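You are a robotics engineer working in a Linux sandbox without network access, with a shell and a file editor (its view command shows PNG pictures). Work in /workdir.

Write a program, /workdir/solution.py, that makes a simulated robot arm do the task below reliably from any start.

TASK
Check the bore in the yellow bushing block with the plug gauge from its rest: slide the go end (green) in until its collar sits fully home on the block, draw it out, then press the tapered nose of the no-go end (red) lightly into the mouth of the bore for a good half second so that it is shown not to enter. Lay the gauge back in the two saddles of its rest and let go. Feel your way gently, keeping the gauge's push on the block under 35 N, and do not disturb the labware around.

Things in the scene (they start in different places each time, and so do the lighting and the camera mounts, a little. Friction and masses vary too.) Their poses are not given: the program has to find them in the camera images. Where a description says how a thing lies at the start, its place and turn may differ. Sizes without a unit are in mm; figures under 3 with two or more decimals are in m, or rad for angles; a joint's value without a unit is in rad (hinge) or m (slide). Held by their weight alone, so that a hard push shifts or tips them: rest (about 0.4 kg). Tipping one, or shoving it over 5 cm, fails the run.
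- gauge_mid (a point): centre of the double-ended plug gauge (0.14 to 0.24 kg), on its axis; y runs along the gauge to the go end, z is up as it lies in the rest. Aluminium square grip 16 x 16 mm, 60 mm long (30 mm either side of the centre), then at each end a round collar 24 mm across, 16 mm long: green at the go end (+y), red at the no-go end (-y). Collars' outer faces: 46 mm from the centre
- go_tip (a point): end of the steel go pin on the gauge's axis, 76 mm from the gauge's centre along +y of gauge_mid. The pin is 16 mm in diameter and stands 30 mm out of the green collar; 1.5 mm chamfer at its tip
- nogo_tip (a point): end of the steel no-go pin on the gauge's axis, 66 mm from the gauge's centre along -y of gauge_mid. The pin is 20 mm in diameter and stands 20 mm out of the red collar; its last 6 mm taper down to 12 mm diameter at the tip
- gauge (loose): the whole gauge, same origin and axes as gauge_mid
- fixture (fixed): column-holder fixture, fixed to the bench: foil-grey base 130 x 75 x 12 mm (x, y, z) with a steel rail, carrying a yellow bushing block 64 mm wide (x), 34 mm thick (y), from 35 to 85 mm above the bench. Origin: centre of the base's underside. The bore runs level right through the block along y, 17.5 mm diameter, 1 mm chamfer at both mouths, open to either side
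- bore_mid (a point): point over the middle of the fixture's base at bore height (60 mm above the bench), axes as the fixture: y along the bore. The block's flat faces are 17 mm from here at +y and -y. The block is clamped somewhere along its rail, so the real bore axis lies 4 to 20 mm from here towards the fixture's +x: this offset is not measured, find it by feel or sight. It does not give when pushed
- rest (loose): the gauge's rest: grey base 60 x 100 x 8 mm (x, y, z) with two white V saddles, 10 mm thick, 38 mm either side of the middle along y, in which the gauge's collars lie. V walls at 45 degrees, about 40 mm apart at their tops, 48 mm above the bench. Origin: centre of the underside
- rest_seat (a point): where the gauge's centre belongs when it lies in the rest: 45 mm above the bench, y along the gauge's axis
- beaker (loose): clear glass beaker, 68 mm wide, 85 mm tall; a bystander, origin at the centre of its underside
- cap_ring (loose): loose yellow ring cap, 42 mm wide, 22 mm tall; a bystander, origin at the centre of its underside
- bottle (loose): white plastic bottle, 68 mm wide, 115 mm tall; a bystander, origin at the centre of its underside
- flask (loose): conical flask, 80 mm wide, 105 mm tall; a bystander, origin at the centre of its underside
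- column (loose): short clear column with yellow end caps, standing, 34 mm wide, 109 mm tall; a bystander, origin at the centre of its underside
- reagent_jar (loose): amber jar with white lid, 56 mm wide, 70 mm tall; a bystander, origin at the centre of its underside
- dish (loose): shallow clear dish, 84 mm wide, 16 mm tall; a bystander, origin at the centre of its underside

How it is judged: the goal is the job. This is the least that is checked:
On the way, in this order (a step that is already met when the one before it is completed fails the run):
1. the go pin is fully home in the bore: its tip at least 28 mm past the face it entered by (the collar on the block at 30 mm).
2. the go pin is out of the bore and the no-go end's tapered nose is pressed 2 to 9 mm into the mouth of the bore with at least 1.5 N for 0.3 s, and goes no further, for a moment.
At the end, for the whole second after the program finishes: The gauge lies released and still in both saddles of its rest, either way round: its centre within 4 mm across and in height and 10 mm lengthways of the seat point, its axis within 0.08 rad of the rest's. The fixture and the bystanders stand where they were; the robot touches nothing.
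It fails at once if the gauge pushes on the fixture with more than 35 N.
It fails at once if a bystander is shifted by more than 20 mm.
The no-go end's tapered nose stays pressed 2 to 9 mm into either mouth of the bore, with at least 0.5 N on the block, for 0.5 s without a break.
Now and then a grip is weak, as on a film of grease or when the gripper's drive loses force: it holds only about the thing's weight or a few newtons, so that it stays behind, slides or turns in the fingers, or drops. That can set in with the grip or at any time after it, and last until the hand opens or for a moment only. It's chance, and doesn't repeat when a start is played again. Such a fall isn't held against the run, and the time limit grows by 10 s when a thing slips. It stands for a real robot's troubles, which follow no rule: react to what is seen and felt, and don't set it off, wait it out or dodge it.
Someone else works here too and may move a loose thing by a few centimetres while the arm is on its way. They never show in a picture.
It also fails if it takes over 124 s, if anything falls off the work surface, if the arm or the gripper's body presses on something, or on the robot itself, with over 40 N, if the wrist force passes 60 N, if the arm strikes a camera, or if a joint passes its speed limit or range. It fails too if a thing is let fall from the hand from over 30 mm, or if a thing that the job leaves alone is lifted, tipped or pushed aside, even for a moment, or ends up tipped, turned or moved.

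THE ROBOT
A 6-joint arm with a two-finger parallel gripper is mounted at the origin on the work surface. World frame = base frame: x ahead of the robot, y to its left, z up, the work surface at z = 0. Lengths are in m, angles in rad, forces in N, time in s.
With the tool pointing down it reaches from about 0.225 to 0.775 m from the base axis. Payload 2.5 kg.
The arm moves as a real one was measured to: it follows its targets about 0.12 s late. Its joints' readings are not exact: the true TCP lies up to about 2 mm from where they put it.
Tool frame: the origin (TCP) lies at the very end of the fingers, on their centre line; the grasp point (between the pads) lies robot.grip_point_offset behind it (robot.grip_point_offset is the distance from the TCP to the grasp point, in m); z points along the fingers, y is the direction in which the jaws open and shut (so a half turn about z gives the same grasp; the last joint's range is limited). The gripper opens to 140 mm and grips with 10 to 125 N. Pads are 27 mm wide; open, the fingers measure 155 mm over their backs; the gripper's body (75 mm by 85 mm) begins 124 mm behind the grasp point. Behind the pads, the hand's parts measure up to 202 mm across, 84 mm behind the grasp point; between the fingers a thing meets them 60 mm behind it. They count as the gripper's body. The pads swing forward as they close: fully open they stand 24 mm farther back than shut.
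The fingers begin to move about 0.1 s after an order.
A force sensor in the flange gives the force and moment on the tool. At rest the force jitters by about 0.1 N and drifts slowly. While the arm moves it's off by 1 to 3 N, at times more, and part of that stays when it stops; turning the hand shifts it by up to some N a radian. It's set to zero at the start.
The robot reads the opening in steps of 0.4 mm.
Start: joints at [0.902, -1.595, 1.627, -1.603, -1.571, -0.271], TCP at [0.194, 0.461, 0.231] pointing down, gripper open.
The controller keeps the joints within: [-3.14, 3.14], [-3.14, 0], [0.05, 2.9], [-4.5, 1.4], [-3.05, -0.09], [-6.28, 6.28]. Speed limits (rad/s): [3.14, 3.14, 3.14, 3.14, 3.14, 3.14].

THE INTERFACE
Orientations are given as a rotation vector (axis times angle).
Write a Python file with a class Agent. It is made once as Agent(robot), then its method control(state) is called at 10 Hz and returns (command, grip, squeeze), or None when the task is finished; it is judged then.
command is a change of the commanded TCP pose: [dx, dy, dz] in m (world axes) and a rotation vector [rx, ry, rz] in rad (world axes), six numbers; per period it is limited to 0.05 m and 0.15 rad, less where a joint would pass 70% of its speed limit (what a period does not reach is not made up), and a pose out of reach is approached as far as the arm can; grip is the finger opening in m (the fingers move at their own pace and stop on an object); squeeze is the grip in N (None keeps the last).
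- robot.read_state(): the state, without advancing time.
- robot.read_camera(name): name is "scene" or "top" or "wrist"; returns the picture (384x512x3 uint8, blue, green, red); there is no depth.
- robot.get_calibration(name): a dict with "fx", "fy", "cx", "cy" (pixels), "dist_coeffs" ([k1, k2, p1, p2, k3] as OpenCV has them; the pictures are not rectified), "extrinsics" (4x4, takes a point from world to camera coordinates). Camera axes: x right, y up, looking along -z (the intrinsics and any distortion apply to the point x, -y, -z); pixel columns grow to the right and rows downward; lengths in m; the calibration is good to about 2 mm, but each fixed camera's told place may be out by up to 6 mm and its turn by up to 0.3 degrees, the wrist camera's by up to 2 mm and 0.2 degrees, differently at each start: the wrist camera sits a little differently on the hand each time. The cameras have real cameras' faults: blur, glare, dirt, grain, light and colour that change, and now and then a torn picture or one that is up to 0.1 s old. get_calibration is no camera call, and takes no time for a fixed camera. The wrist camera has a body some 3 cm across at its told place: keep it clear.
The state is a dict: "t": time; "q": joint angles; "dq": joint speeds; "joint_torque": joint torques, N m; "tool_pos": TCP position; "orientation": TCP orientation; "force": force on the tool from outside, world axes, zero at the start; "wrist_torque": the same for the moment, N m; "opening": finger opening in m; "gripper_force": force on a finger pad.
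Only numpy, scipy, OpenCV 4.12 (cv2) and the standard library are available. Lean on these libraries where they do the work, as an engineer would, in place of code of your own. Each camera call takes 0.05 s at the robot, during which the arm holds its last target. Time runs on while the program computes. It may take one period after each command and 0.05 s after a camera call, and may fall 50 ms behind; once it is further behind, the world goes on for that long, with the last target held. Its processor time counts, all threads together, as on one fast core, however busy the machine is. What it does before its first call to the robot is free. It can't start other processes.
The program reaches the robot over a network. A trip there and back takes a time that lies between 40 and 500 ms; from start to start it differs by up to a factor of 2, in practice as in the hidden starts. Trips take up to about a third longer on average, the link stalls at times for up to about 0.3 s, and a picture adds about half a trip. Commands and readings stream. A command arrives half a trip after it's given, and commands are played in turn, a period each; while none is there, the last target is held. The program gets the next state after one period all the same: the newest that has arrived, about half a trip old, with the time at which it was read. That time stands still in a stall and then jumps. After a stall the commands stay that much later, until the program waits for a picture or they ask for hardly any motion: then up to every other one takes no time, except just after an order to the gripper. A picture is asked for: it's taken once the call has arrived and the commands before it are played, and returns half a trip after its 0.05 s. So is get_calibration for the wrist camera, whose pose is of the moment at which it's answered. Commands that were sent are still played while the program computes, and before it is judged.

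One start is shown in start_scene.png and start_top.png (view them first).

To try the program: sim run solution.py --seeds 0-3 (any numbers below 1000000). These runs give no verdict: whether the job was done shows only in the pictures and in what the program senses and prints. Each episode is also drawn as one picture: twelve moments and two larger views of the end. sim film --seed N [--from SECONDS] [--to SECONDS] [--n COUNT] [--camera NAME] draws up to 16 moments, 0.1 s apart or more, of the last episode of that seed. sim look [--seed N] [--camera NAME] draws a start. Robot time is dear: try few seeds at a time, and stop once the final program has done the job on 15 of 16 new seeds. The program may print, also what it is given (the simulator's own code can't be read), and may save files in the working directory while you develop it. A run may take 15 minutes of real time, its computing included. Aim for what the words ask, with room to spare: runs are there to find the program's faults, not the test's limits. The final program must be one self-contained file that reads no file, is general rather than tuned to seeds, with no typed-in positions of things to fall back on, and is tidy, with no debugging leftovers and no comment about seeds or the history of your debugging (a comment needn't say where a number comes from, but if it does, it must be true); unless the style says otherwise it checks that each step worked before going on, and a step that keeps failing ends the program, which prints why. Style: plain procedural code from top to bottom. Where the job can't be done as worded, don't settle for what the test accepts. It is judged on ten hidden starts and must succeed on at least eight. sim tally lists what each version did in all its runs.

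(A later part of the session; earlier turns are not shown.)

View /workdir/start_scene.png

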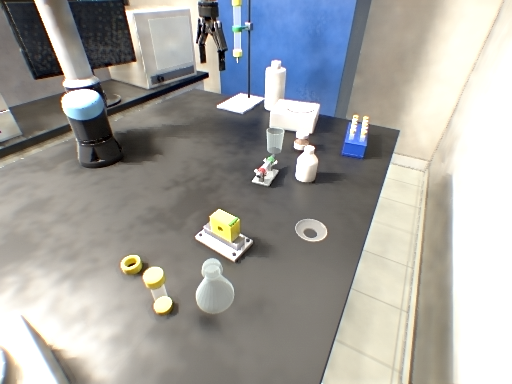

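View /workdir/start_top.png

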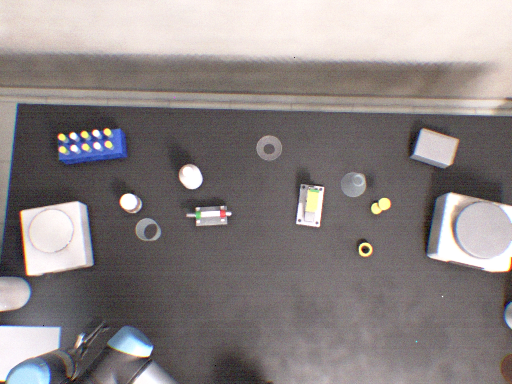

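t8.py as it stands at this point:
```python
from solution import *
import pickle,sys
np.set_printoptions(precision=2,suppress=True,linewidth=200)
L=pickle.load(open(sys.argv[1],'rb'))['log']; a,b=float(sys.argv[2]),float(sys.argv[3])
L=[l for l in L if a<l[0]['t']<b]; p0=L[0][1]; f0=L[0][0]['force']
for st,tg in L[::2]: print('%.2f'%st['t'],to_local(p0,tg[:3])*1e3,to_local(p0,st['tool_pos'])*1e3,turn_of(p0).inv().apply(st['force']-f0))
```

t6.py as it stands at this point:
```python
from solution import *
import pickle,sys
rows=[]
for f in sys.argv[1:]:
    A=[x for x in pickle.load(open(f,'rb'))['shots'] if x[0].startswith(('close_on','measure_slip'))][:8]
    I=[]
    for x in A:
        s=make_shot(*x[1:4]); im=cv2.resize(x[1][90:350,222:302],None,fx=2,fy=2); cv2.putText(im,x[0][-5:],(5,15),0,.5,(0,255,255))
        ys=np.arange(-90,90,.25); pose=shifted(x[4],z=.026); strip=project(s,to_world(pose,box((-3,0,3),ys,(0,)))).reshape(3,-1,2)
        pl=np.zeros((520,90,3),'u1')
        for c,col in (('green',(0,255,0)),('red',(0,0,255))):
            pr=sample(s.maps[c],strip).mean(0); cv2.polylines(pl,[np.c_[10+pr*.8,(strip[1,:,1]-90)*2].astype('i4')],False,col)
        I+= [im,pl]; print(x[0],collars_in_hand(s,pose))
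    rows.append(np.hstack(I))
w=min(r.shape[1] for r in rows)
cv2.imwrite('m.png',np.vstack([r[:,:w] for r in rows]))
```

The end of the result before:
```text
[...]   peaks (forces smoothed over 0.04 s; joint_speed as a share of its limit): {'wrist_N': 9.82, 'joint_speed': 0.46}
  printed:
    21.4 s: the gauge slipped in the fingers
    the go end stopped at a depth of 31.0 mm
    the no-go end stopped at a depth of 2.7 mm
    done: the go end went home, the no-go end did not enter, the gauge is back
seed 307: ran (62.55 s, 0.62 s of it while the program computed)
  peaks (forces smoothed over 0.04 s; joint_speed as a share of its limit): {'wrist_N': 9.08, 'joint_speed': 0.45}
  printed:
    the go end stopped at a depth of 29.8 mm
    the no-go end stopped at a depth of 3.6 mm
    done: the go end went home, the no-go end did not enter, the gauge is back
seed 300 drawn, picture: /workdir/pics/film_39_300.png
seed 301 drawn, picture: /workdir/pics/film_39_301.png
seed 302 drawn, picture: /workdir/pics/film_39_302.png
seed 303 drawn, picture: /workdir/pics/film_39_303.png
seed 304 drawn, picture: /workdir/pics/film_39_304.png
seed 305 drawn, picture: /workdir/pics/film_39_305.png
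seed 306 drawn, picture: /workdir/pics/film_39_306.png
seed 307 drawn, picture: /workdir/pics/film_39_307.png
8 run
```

```bash
cd /workdir; (cat solution.py hooks.py inj_face.py) > dev.py; sim run dev.py --seeds 304 | tee b2.txt; f=$(grep -o 'data/r_.*pkl' b2.txt); python3 t8.py $f 44 70 | tail -42; python3 t6.py $f
```

```text
seed 304: ran (60.52 s, 0.51 s of it while the program computed)
  peaks (forces smoothed over 0.04 s; joint_speed as a share of its limit): {'wrist_N': 10.48, 'joint_speed': 0.52}
  printed:
       4.2 fit ('B', array([0.5204, 0.1012, 0.06  , 0.0739, 0.    ]), 0.89)
       9.2 fit ('B', array([0.5169, 0.1013, 0.06  , 0.0733, 0.    ]), 0.98)
       14.1 fit ('G', array([ 0.5222, -0.1206,  0.044 , -0.0764, -0.0053]), 0.88)
       14.1 fit ('G', array([ 0.5222, -0.1206,  0.044 , -0.0765, -0.0069]), 0.88)
       16.6 fit ('G', array([ 0.5224, -0.1193,  0.045 , -0.0603,  0.    ]), 0.78)
       16.6 lane_clutter (2, True)
       16.6 lane_clutter (2, False)
       20.8 measure_slip (array([ 0. , -0.7]), 14.5, 40)
       26.1 measure_slip (array([-0.2, -0.5]), 14.5, 40)
       37.5 feel 9.7s prog 37.1 True peak ax 10.6 lat 1.8 end 10.6 moved [-0.2 38.6 -0.1]
    the go end stopped at a depth of 30.5 mm
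       39.7 measure_slip (array([-0.3, -1. ]), 14.5, 40)
       45.1 measure_slip (array([-0.5, -2.2]), 14.5, 40)
       50.3 feel 3.4s prog 4.0 True peak ax 9.2 lat 1.6 end 9.0 moved [ 0.  -5.2  0. ]
    the no-go end stopped at a depth of -2.6 mm
       51.6 measure_slip (array([-0.4, -2.2]), 14.5, 40)
       58.5 feel 6.0s prog 8.9 True peak ax 8.6 lat 3.0 end 8.6 moved [  0.6 -10.1   0.2]
    the no-go end stopped at a depth of 2.3 mm
       59.1 measure_slip (array([ 0.6, -2.3]), 14.5, 40)
    stopping: test over
    data/r_519_101.pkl
seed 304 drawn, picture: /workdir/pics/film_40_304.png
1 run
49.75 [  0.    -5.19 -91.05] [ -0.18  -4.02 -91.13] [0.85 8.99 1.79]
49.92 [  0.01  -5.19 -91.04] [ -0.18  -4.01 -91.13] [0.93 8.77 1.62]
50.14 [  0.01  -5.19 -91.03] [ -0.17  -4.03 -91.12] [0.64 8.85 1.76]
50.33 [  0.02  -5.19 -91.02] [ -0.16  -4.02 -91.12] [0.72 8.88 1.71]
50.56 [  0.02  -1.35 -91.02] [ -0.16  -4.03 -91.09] [0.82 9.17 1.56]
50.73 [  0.02   0.   -91.02] [ -0.18  -3.95 -91.11] [0.75 8.45 1.53]
50.94 [  0.02   0.   -91.02] [ -0.13  -2.4  -91.16] [ 0.29 -0.33  1.15]
51.14 [  0.02   0.   -91.02] [ -0.1   -0.15 -91.16] [ 0.16 -0.08  0.69]
51.84 [  7.01   0.   -91.04] [ -0.11  -0.   -91.17] [ 0.05 -0.27  0.92]
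51.98 [ 14.     0.   -91.05] [ -0.02  -0.01 -91.18] [-0.14 -0.01  0.61]
52.23 [ 14.     0.   -91.05] [  6.77   0.   -91.19] [ 0.05 -0.31  0.34]
52.44 [ 14.     0.   -91.05] [ 13.34  -0.03 -91.21] [0.05 0.25 0.64]
52.65 [ 14.    -0.33 -91.05] [ 13.85  -0.   -91.23] [-0.2  -0.05  0.75]
52.81 [ 14.    -0.98 -91.05] [ 13.86  -0.01 -91.23] [-0.07  0.04  0.69]
53.05 [ 14.    -1.35 -91.05] [ 13.87  -0.2  -91.22] [0.   0.43 0.64]
53.24 [ 14.    -1.78 -91.05] [ 13.86  -0.77 -91.2 ] [-0.09  0.07  0.44]
53.42 [ 14.    -2.39 -91.05] [ 13.87  -1.28 -91.2 ] [-0.35  0.3   0.41]
53.62 [ 14.    -2.7  -91.05] [ 13.87  -1.6  -91.21] [-0.1   0.15  0.12]
53.83 [ 14.    -3.2  -91.05] [ 13.88  -2.17 -91.2 ] [ 0.19 -0.3   0.18]
54.04 [ 14.    -3.77 -91.05] [ 13.87  -2.62 -91.2 ] [0.14 0.29 0.32]
54.25 [ 14.    -4.11 -91.05] [ 13.86  -3.08 -91.23] [0.18 0.3  0.22]
54.40 [ 14.    -4.54 -91.05] [ 13.86  -3.47 -91.22] [0.48 0.26 0.23]
54.58 [ 14.    -4.99 -91.05] [ 13.87  -3.9  -91.22] [0.77 0.53 0.04]
54.85 [ 14.    -5.52 -91.05] [ 13.86  -4.46 -91.22] [0.23 0.77 0.06]
55.02 [ 14.    -5.96 -91.05] [ 13.87  -4.85 -91.21] [ 0.55  0.55 -0.04]
55.24 [ 14.    -6.39 -91.05] [ 13.86  -5.37 -91.22] [ 0.43  0.44 -0.16]
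55.42 [ 14.    -6.91 -91.05] [ 13.86  -5.82 -91.21] [0.43 0.48 0.13]
55.63 [ 14.    -7.33 -91.05] [ 13.87  -6.23 -91.21] [0.5  0.82 0.22]
55.79 [ 14.    -7.79 -91.05] [ 13.87  -6.65 -91.2 ] [0.02 0.56 0.41]
56.05 [ 14.    -8.27 -91.05] [ 13.91  -7.18 -91.19] [0.14 0.89 0.84]
56.19 [ 14.    -8.66 -91.05] [ 13.98  -7.44 -91.13] [0.59 1.38 0.69]
56.45 [ 14.    -8.98 -91.05] [ 14.11  -7.91 -91.06] [1.47 2.69 1.19]
56.65 [ 14.03  -9.37 -91.04] [ 14.2  -8.2 -91. ] [2.19 3.6  1.24]
56.85 [ 14.09  -9.6  -91.03] [ 14.27  -8.41 -90.93] [2.36 4.34 1.39]
57.05 [ 14.17  -9.86 -91.01] [ 14.35  -8.65 -90.89] [2.88 5.81 1.38]
57.21 [ 14.27 -10.03 -90.99] [ 14.37  -8.74 -90.88] [2.77 6.31 1.29]
57.45 [ 14.37 -10.08 -90.97] [ 14.41  -8.86 -90.87] [2.31 7.93 1.8 ]
57.63 [ 14.44 -10.08 -90.94] [ 14.46  -8.9  -90.86] [2.27 8.7  1.97]
57.82 [ 14.51 -10.08 -90.9 ] [ 14.51  -8.95 -90.85] [1.84 8.99 1.97]
58.04 [ 14.55 -10.08 -90.87] [ 14.56  -8.97 -90.84] [1.44 8.96 1.94]
58.22 [ 14.57 -10.08 -90.85] [ 14.56  -8.95 -90.84] [1.2  8.91 1.91]
58.44 [ 14.59 -10.08 -90.83] [ 14.6   -8.95 -90.8 ] [1.15 8.73 1.97]
close_on_gauge 19.6 [ 0.0349 -0.045 ]
measure_slip 20.8 [ 0.0351 -0.0445]
measure_slip 26.1 [ 0.0348 -0.0449]
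measure_slip 39.7 [ 0.0348 -0.0447]
measure_slip 45.1 [ 0.0349 -0.0441]
measure_slip 51.6 [ 0.035 -0.044]
measure_slip 59.1 [ 0.036 -0.043]
```

```bash
cd /workdir; (cat solution.py hooks.py inj_drop.py; echo "STOP=133;TICKS=3;WIDTH=.03;COND=lambda st: np.hypot(*(st['tool_pos'][:2]-bench.rest[:2]))>.004 and st['tool_pos'][2]>.1") > dev.py; sim run dev.py --seeds 106 | grep -v "lane_cl\|fit ('B"
```

```text
seed 106: ran (107.91 s, 1.22 s of it while the program computed)
  peaks (forces smoothed over 0.04 s; joint_speed as a share of its limit): {'wrist_N': 8.77, 'joint_speed': 0.44}
  printed:
       14.5 fit ('G', array([ 0.5391,  0.0528,  0.0444, -0.0843, -0.0422]), 0.89)
       14.5 fit ('G', array([ 0.5391,  0.0528,  0.0443, -0.0843, -0.0425]), 0.88)
       16.9 fit ('G', array([ 0.5399,  0.0536,  0.045 , -0.0925,  0.    ]), 0.8)
       20.8 measure_slip (array([-0.1, -0.5]), 14.5, 40)
    INJECT 22.3167 [ 0.565   0.0574  0.125  -0.5444  0.    ]
    23.1 s: the gauge dropped from the fingers
       29.3 fit ('G', array([ 0.565 ,  0.0919,  0.0175, -0.4046, -0.1067]), 0.94)
       29.3 fit ('G', array([ 0.565 ,  0.0919,  0.0175, -0.4048, -0.1053]), 0.94)
    the gauge is out of its rest; fetching it
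       29.8 fit ('R', array([ 0.5399,  0.0513,  0.045 , -0.1341,  0.    ]), 0.65)
       42.0 feel 9.6s prog 39.8 False peak ax 0.9 lat 1.3 end 0.3 moved [  0.    0.  -41.4]
       46.6 fit ('R', array([0.5321, 0.054 , 0.045 , 0.1001, 0.    ]), 0.67)
       48.1 fit ('R', array([0.5318, 0.0539, 0.045 , 0.1002, 0.    ]), 0.78)
       48.6 measure_slip (array([-2.7, -9.3]), 14.5, 22)
       55.4 feel 4.6s prog 13.1 True peak ax 7.9 lat 2.3 end 7.9 moved [ -0.    0.  -14.5]
       58.7 fit ('G', array([0.5324, 0.0578, 0.045 , 0.0907, 0.    ]), 0.79)
       63.3 measure_slip (array([-0.2, -1. ]), 14.5, 40)
       68.4 measure_slip (array([-0.5, -1. ]), 14.5, 40)
       79.0 feel 9.0s prog 37.3 True peak ax 8.4 lat 1.6 end 8.4 moved [ 0.  38.8  0. ]
    the go end stopped at a depth of 30.7 mm
       81.2 measure_slip (array([-0.2, -0.5]), 14.5, 40)
       86.3 measure_slip (array([-0.2, -1. ]), 14.5, 40)
       93.7 feel 5.7s prog 9.4 True peak ax 7.1 lat 3.9 end 6.7 moved [ -0.3 -10.4   0.7]
    the no-go end stopped at a depth of 2.8 mm
       94.1 measure_slip (array([ 0.8, -1. ]), 14.5, 40)
       95.6 measure_slip (array([-0.2, -1. ]), 14.5, 40)
       98.2 fit ('R', array([0.5331, 0.0537, 0.045 , 0.0936, 0.    ]), 0.82)
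       98.7 measure_slip (array([-0.4, -1.2]), 14.5, 40)
       104.1 feel 2.8s prog 3.3 True peak ax 5.5 lat 1.6 end 5.5 moved [-0.   0.  -3.8]
       106.4 fit ('G', array([0.5343, 0.0541, 0.045 , 0.086 , 0.    ]), 0.8)
    done: the go end went home, the no-go end did not enter, the gauge is back
    data/r_709_-19.pkl
seed 106 drawn, picture: /workdir/pics/film_41_106.png
1 run
```

```bash
cd /workdir; sim run solution.py --seeds 308-315; sim tally | tail -8; python3 - <<'E'
import cv2,glob,numpy as np
I=[]
for s in range(300,316):
    f=sorted(glob.glob(f'pics/film_*_{s}.png'),key=lambda f:int(f.split('_')[1]))
    f=f[0]; im=cv2.imread(f)[675:]
    a=np.hstack([im[90:350,210:410],cv2.resize(im[80:330,680:1120],(300,170)).repeat(1,0)[:170].copy() if 0 else cv2.resize(im[80:330,700:1100],(300,260))]); cv2.putText(a,str(s),(5,15),0,.6,(0,255,255)); I.append(a)
cv2.imwrite('m.png',np.vstack([np.hstack(I[i:i+4]) for i in range(0,16,4)]))
E
```

View /workdir/m.png

```text
seed 308: ran (63.43 s, 0.86 s of it while the program computed)
  peaks (forces smoothed over 0.04 s; joint_speed as a share of its limit): {'wrist_N': 11.02, 'joint_speed': 0.46}
  printed:
    the go end stopped at a depth of 30.7 mm
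    the no-go end stopped at a depth of 3.1 mm
    done: the go end went home, the no-go end did not enter, the gauge is back
seed 309: ran (65.64 s, 0.62 s of it while the program computed)
  peaks (forces smoothed over 0.04 s; joint_speed as a share of its limit): {'wrist_N': 11.65, 'joint_speed': 0.51}
  printed:
    the go end stopped at a depth of 30.4 mm
    the no-go end stopped at a depth of 3.2 mm
    done: the go end went home, the no-go end did not enter, the gauge is back
seed 310: ran (66.24 s, 0.82 s of it while the program computed)
  peaks (forces smoothed over 0.04 s; joint_speed as a share of its limit): {'wrist_N': 9.65, 'joint_speed': 0.45}
  printed:
    the go end stopped at a depth of 29.3 mm
    the no-go end stopped at a depth of 3.3 mm
    done: the go end went home, the no-go end did not enter, the gauge is back
seed 311: ran (70.89 s, 0.78 s of it while the program computed)
  peaks (forces smoothed over 0.04 s; joint_speed as a share of its limit): {'wrist_N': 9.5, 'joint_speed': 0.44}
  printed:
    the go end stopped at a depth of 30.1 mm
    the no-go end stopped at a depth of 3.0 mm
    done: the go end went home, the no-go end did not enter, the gauge is back
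seed 312: ran (74.65 s, 0.72 s of it while the program computed)
  peaks (forces smoothed over 0.04 s; joint_speed as a share of its limit): {'wrist_N': 8.64, 'joint_speed': 0.44}
  printed:
    the go end stopped at a depth of 30.1 mm
    the no-go end stopped at a depth of 3.0 mm
    done: the go end went home, the no-go end did not enter, the gauge is back
seed 313: ran (96.84 s, 0.64 s of it while the program computed)
  peaks (forces smoothed over 0.04 s; joint_speed as a share of its limit): {'wrist_N': 11.01, 'joint_speed': 0.48}
  printed:
    the go end stopped at a depth of 0.6 mm
    32.1 s: the gauge slipped in the fingers
    the go end stopped at a depth of 30.2 mm
    the no-go end stopped at a depth of 2.8 mm
    done: the go end went home, the no-go end did not enter, the gauge is back
seed 314: ran (20.52 s, 2.02 s of it while the program computed)
  peaks (forces smoothed over 0.04 s; joint_speed as a share of its limit): {'wrist_N': 1.88, 'joint_speed': 0.21}
  printed:
    stopping: the yellow block was not found
seed 315: ran (70.14 s, 0.68 s of it while the program computed)
  peaks (forces smoothed over 0.04 s; joint_speed as a share of its limit): {'wrist_N': 10.32, 'joint_speed': 0.47}
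  printed:
    the go end stopped at a depth of 30.2 mm
    the no-go end stopped at a depth of 2.8 mm
    done: the go end went home, the no-go end did not enter, the gauge is back
seed 308 drawn, picture: /workdir/pics/film_49_308.png
seed 309 drawn, picture: /workdir/pics/film_49_309.png
seed 310 drawn, picture: /workdir/pics/film_49_310.png
seed 311 drawn, picture: /workdir/pics/film_49_311.png
seed 312 drawn, picture: /workdir/pics/film_49_312.png
seed 313 drawn, picture: /workdir/pics/film_49_313.png
seed 314 drawn, picture: /workdir/pics/film_49_314.png
seed 315 drawn, picture: /workdir/pics/film_49_315.png
8 run
version 10, dev.py: 1 runs, on seeds 103; peak wrist force 16 N, highest fall 41 mm, largest shift of a thing to be left alone 0 mm
version 11, dev.py: 1 runs, on seeds 104; peak wrist force 11 N, highest fall 1 mm, largest shift of a thing to be left alone 0 mm
version 12, dev.py: 1 runs, on seeds 103; peak wrist force 21 N, highest fall 41 mm, largest shift of a thing to be left alone 0 mm
version 13, dev.py: 1 runs, on seeds 105; peak wrist force 17 N, highest fall 27 mm, largest shift of a thing to be left alone 0 mm
version 14, dev.py: 8 runs, on seeds 200-207; peak wrist force 11 N, highest fall 0 mm, largest shift of a thing to be left alone 0 mm
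version 15, solution.py as it stands: 16 runs, on seeds 300-315; peak wrist force 12 N, highest fall 0 mm, largest shift of a thing to be left alone 0 mm
version 16, dev.py: 1 runs, on seeds 304; peak wrist force 10 N, highest fall 0 mm, largest shift of a thing to be left alone 0 mm
version 17, dev.py: 1 runs, on seeds 106; peak wrist force 9 N, highest fall 86 mm, largest shift of a thing to be left alone 0 mm
```

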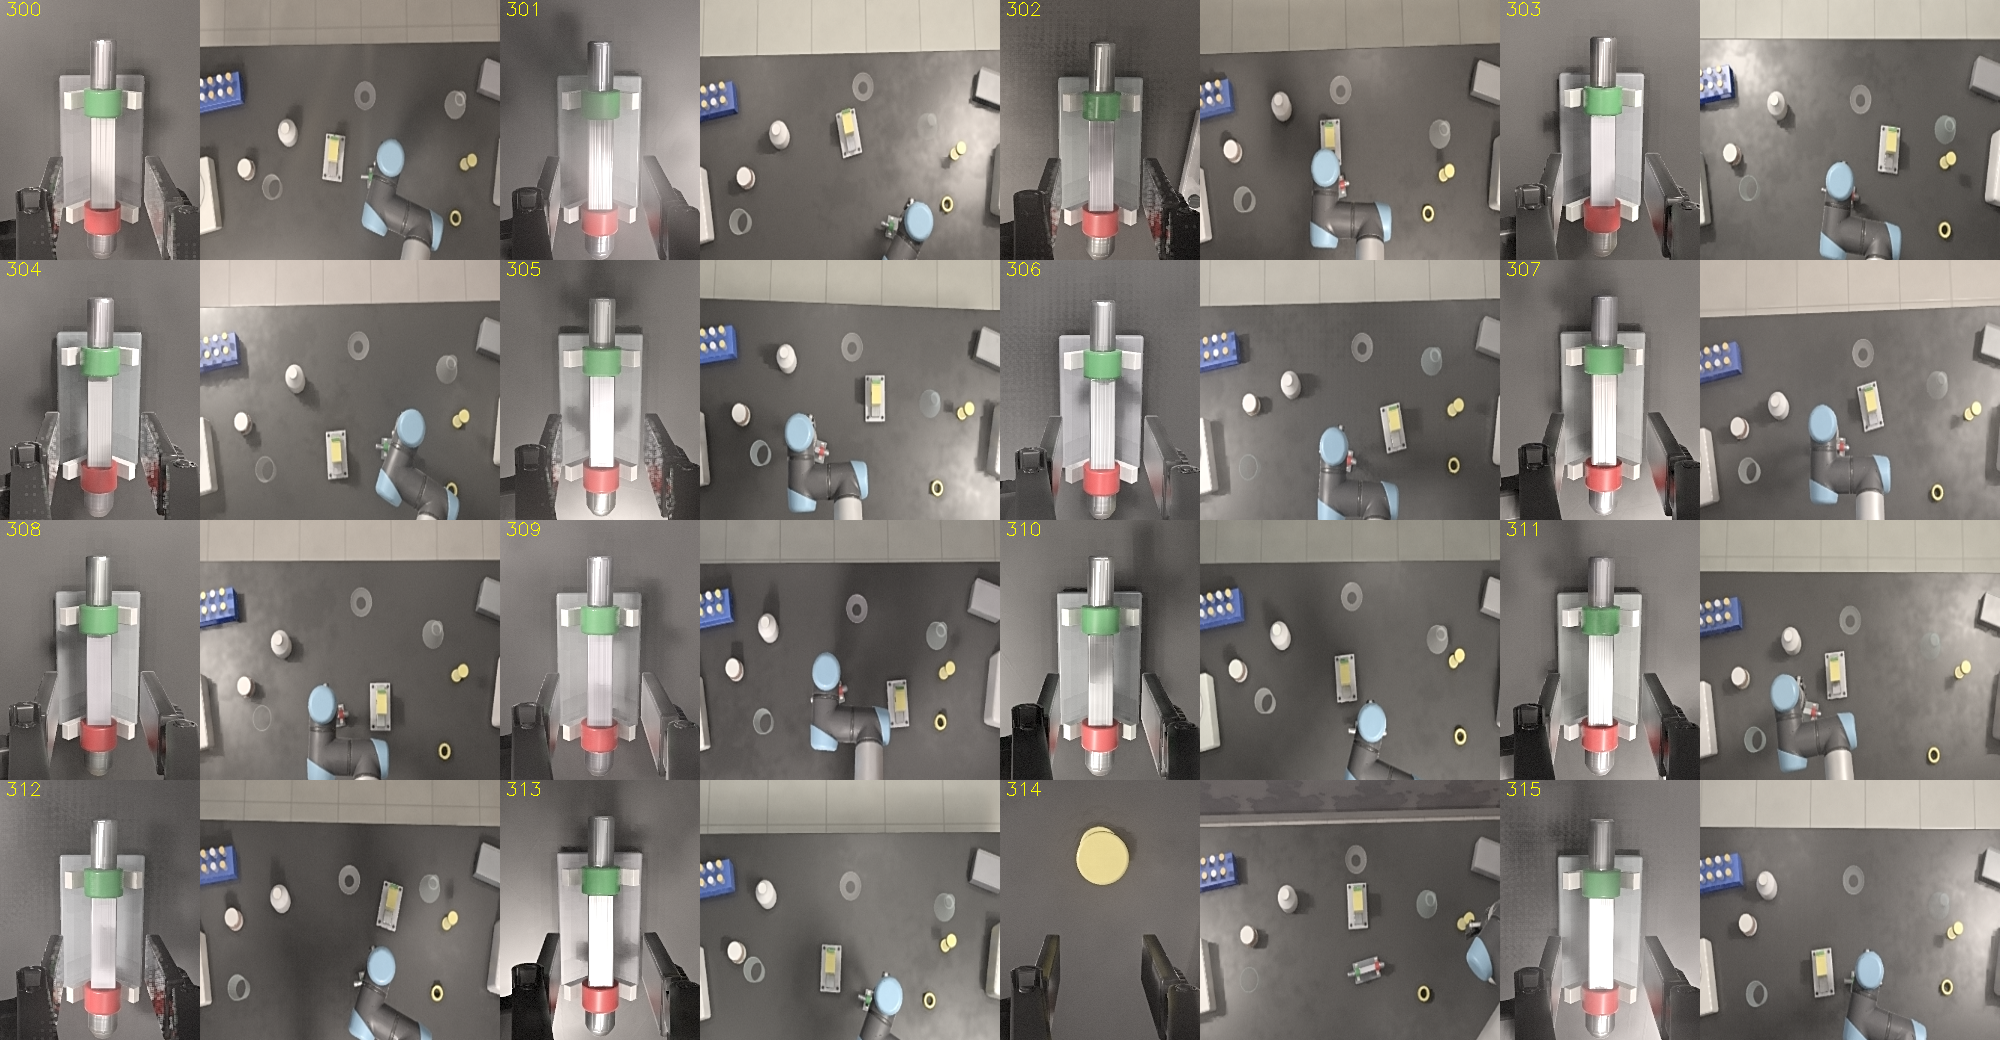

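```bash
cd /workdir; for c in scene top wrist; do cp $(sim look --seed 314 --camera $c | awk '{print $2}') looks/314_$c.png; done; p=$(sim film --seed 314 --from 4 --to 20 --n 8 --camera wrist | awk '{print $2}'); python3 - "$p" <<'E'
import cv2,numpy as np,sys
a=np.hstack([cv2.imread(f'looks/314_{c}.png') for c in ('scene','top','wrist')])
b=cv2.imread(sys.argv[1]); b=cv2.resize(b,(a.shape[1],int(b.shape[0]*a.shape[1]/b.shape[1])))
cv2.imwrite('m.png',np.vstack([a,b]))
E
sim tally | grep "solution.py"; grep -n "seed\|pickle\|open(" solution.py
```

View /workdir/m.png

```text
version 15, solution.py as it stands: 16 runs, on seeds 300-315; peak wrist force 12 N, highest fall 0 mm, largest shift of a thing to be left alone 0 mm
```

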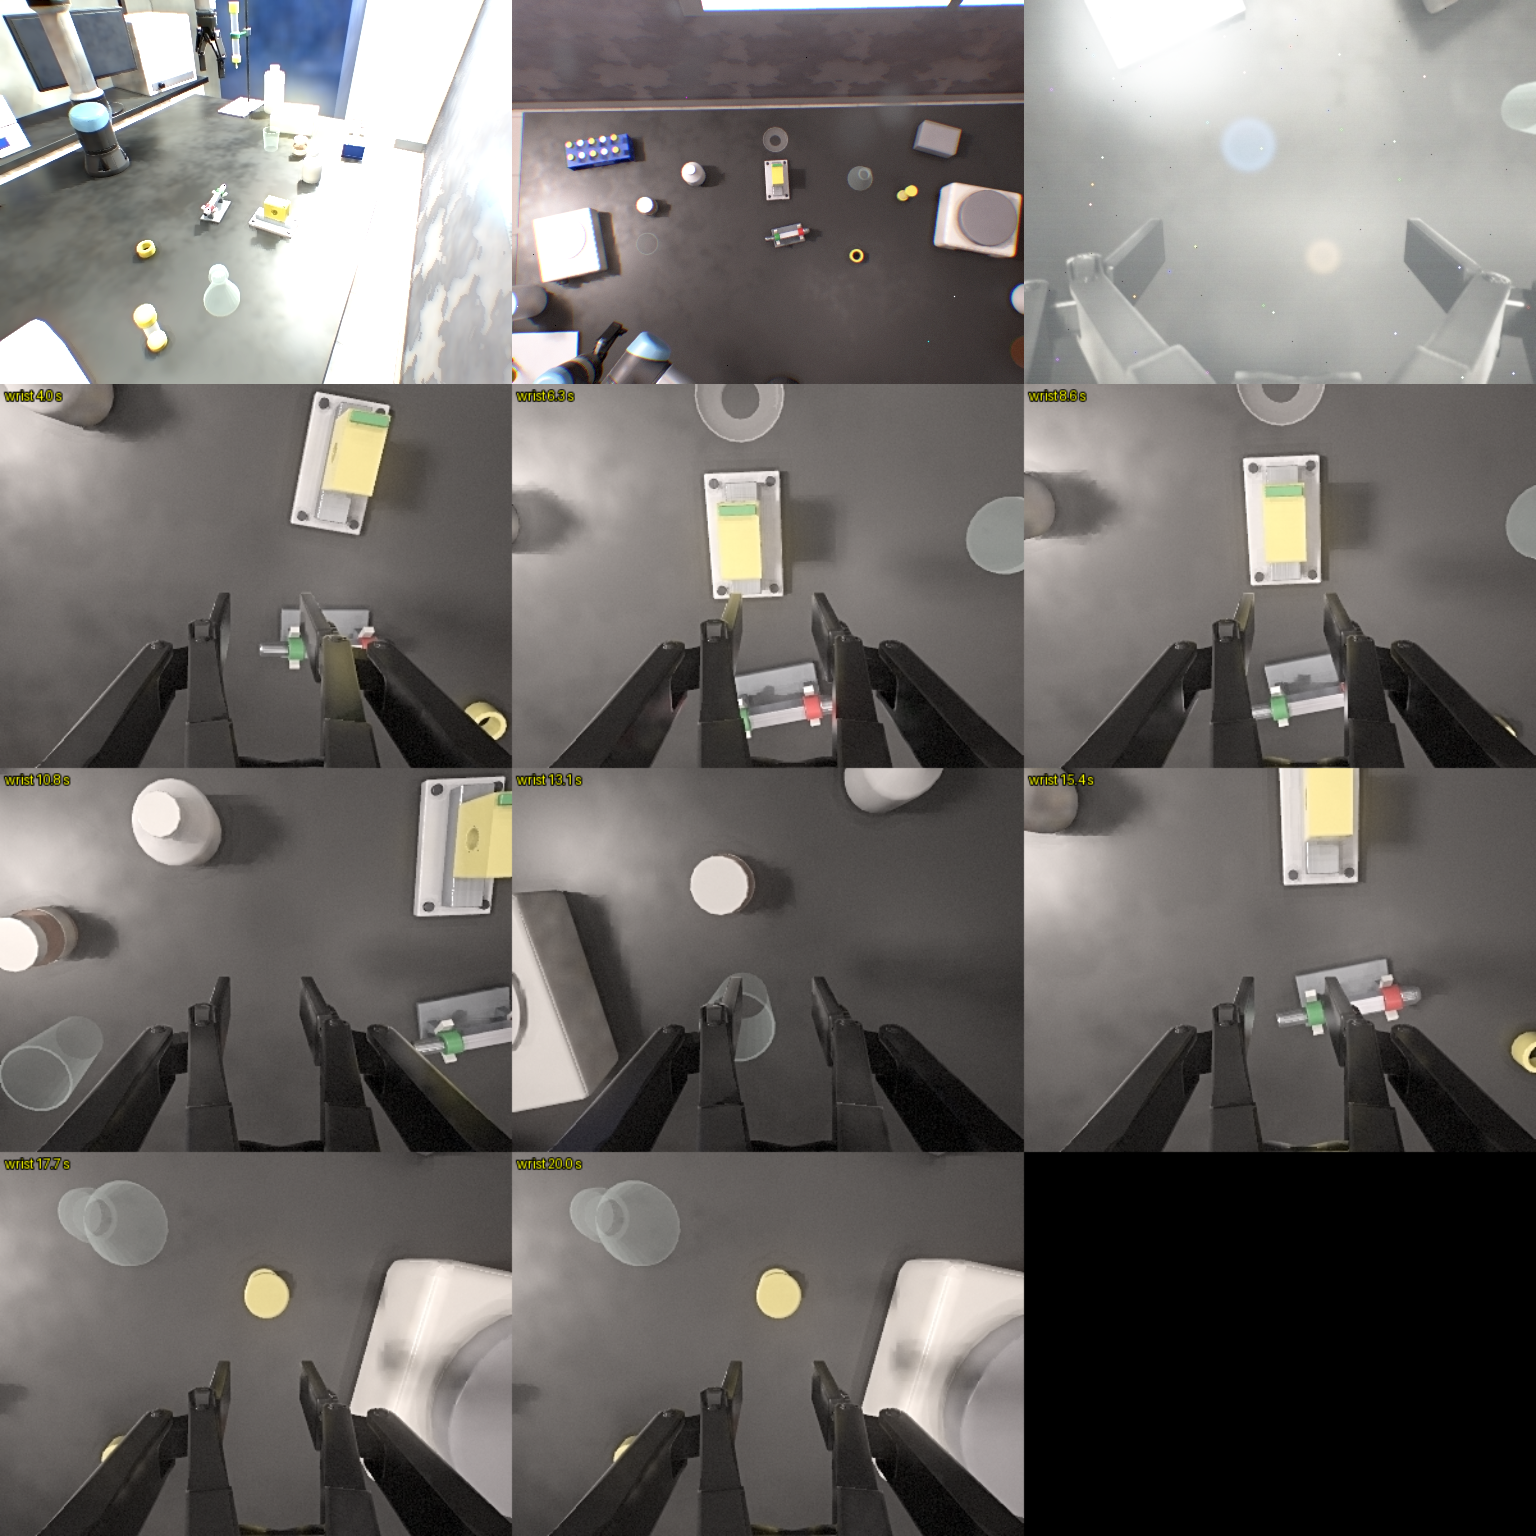

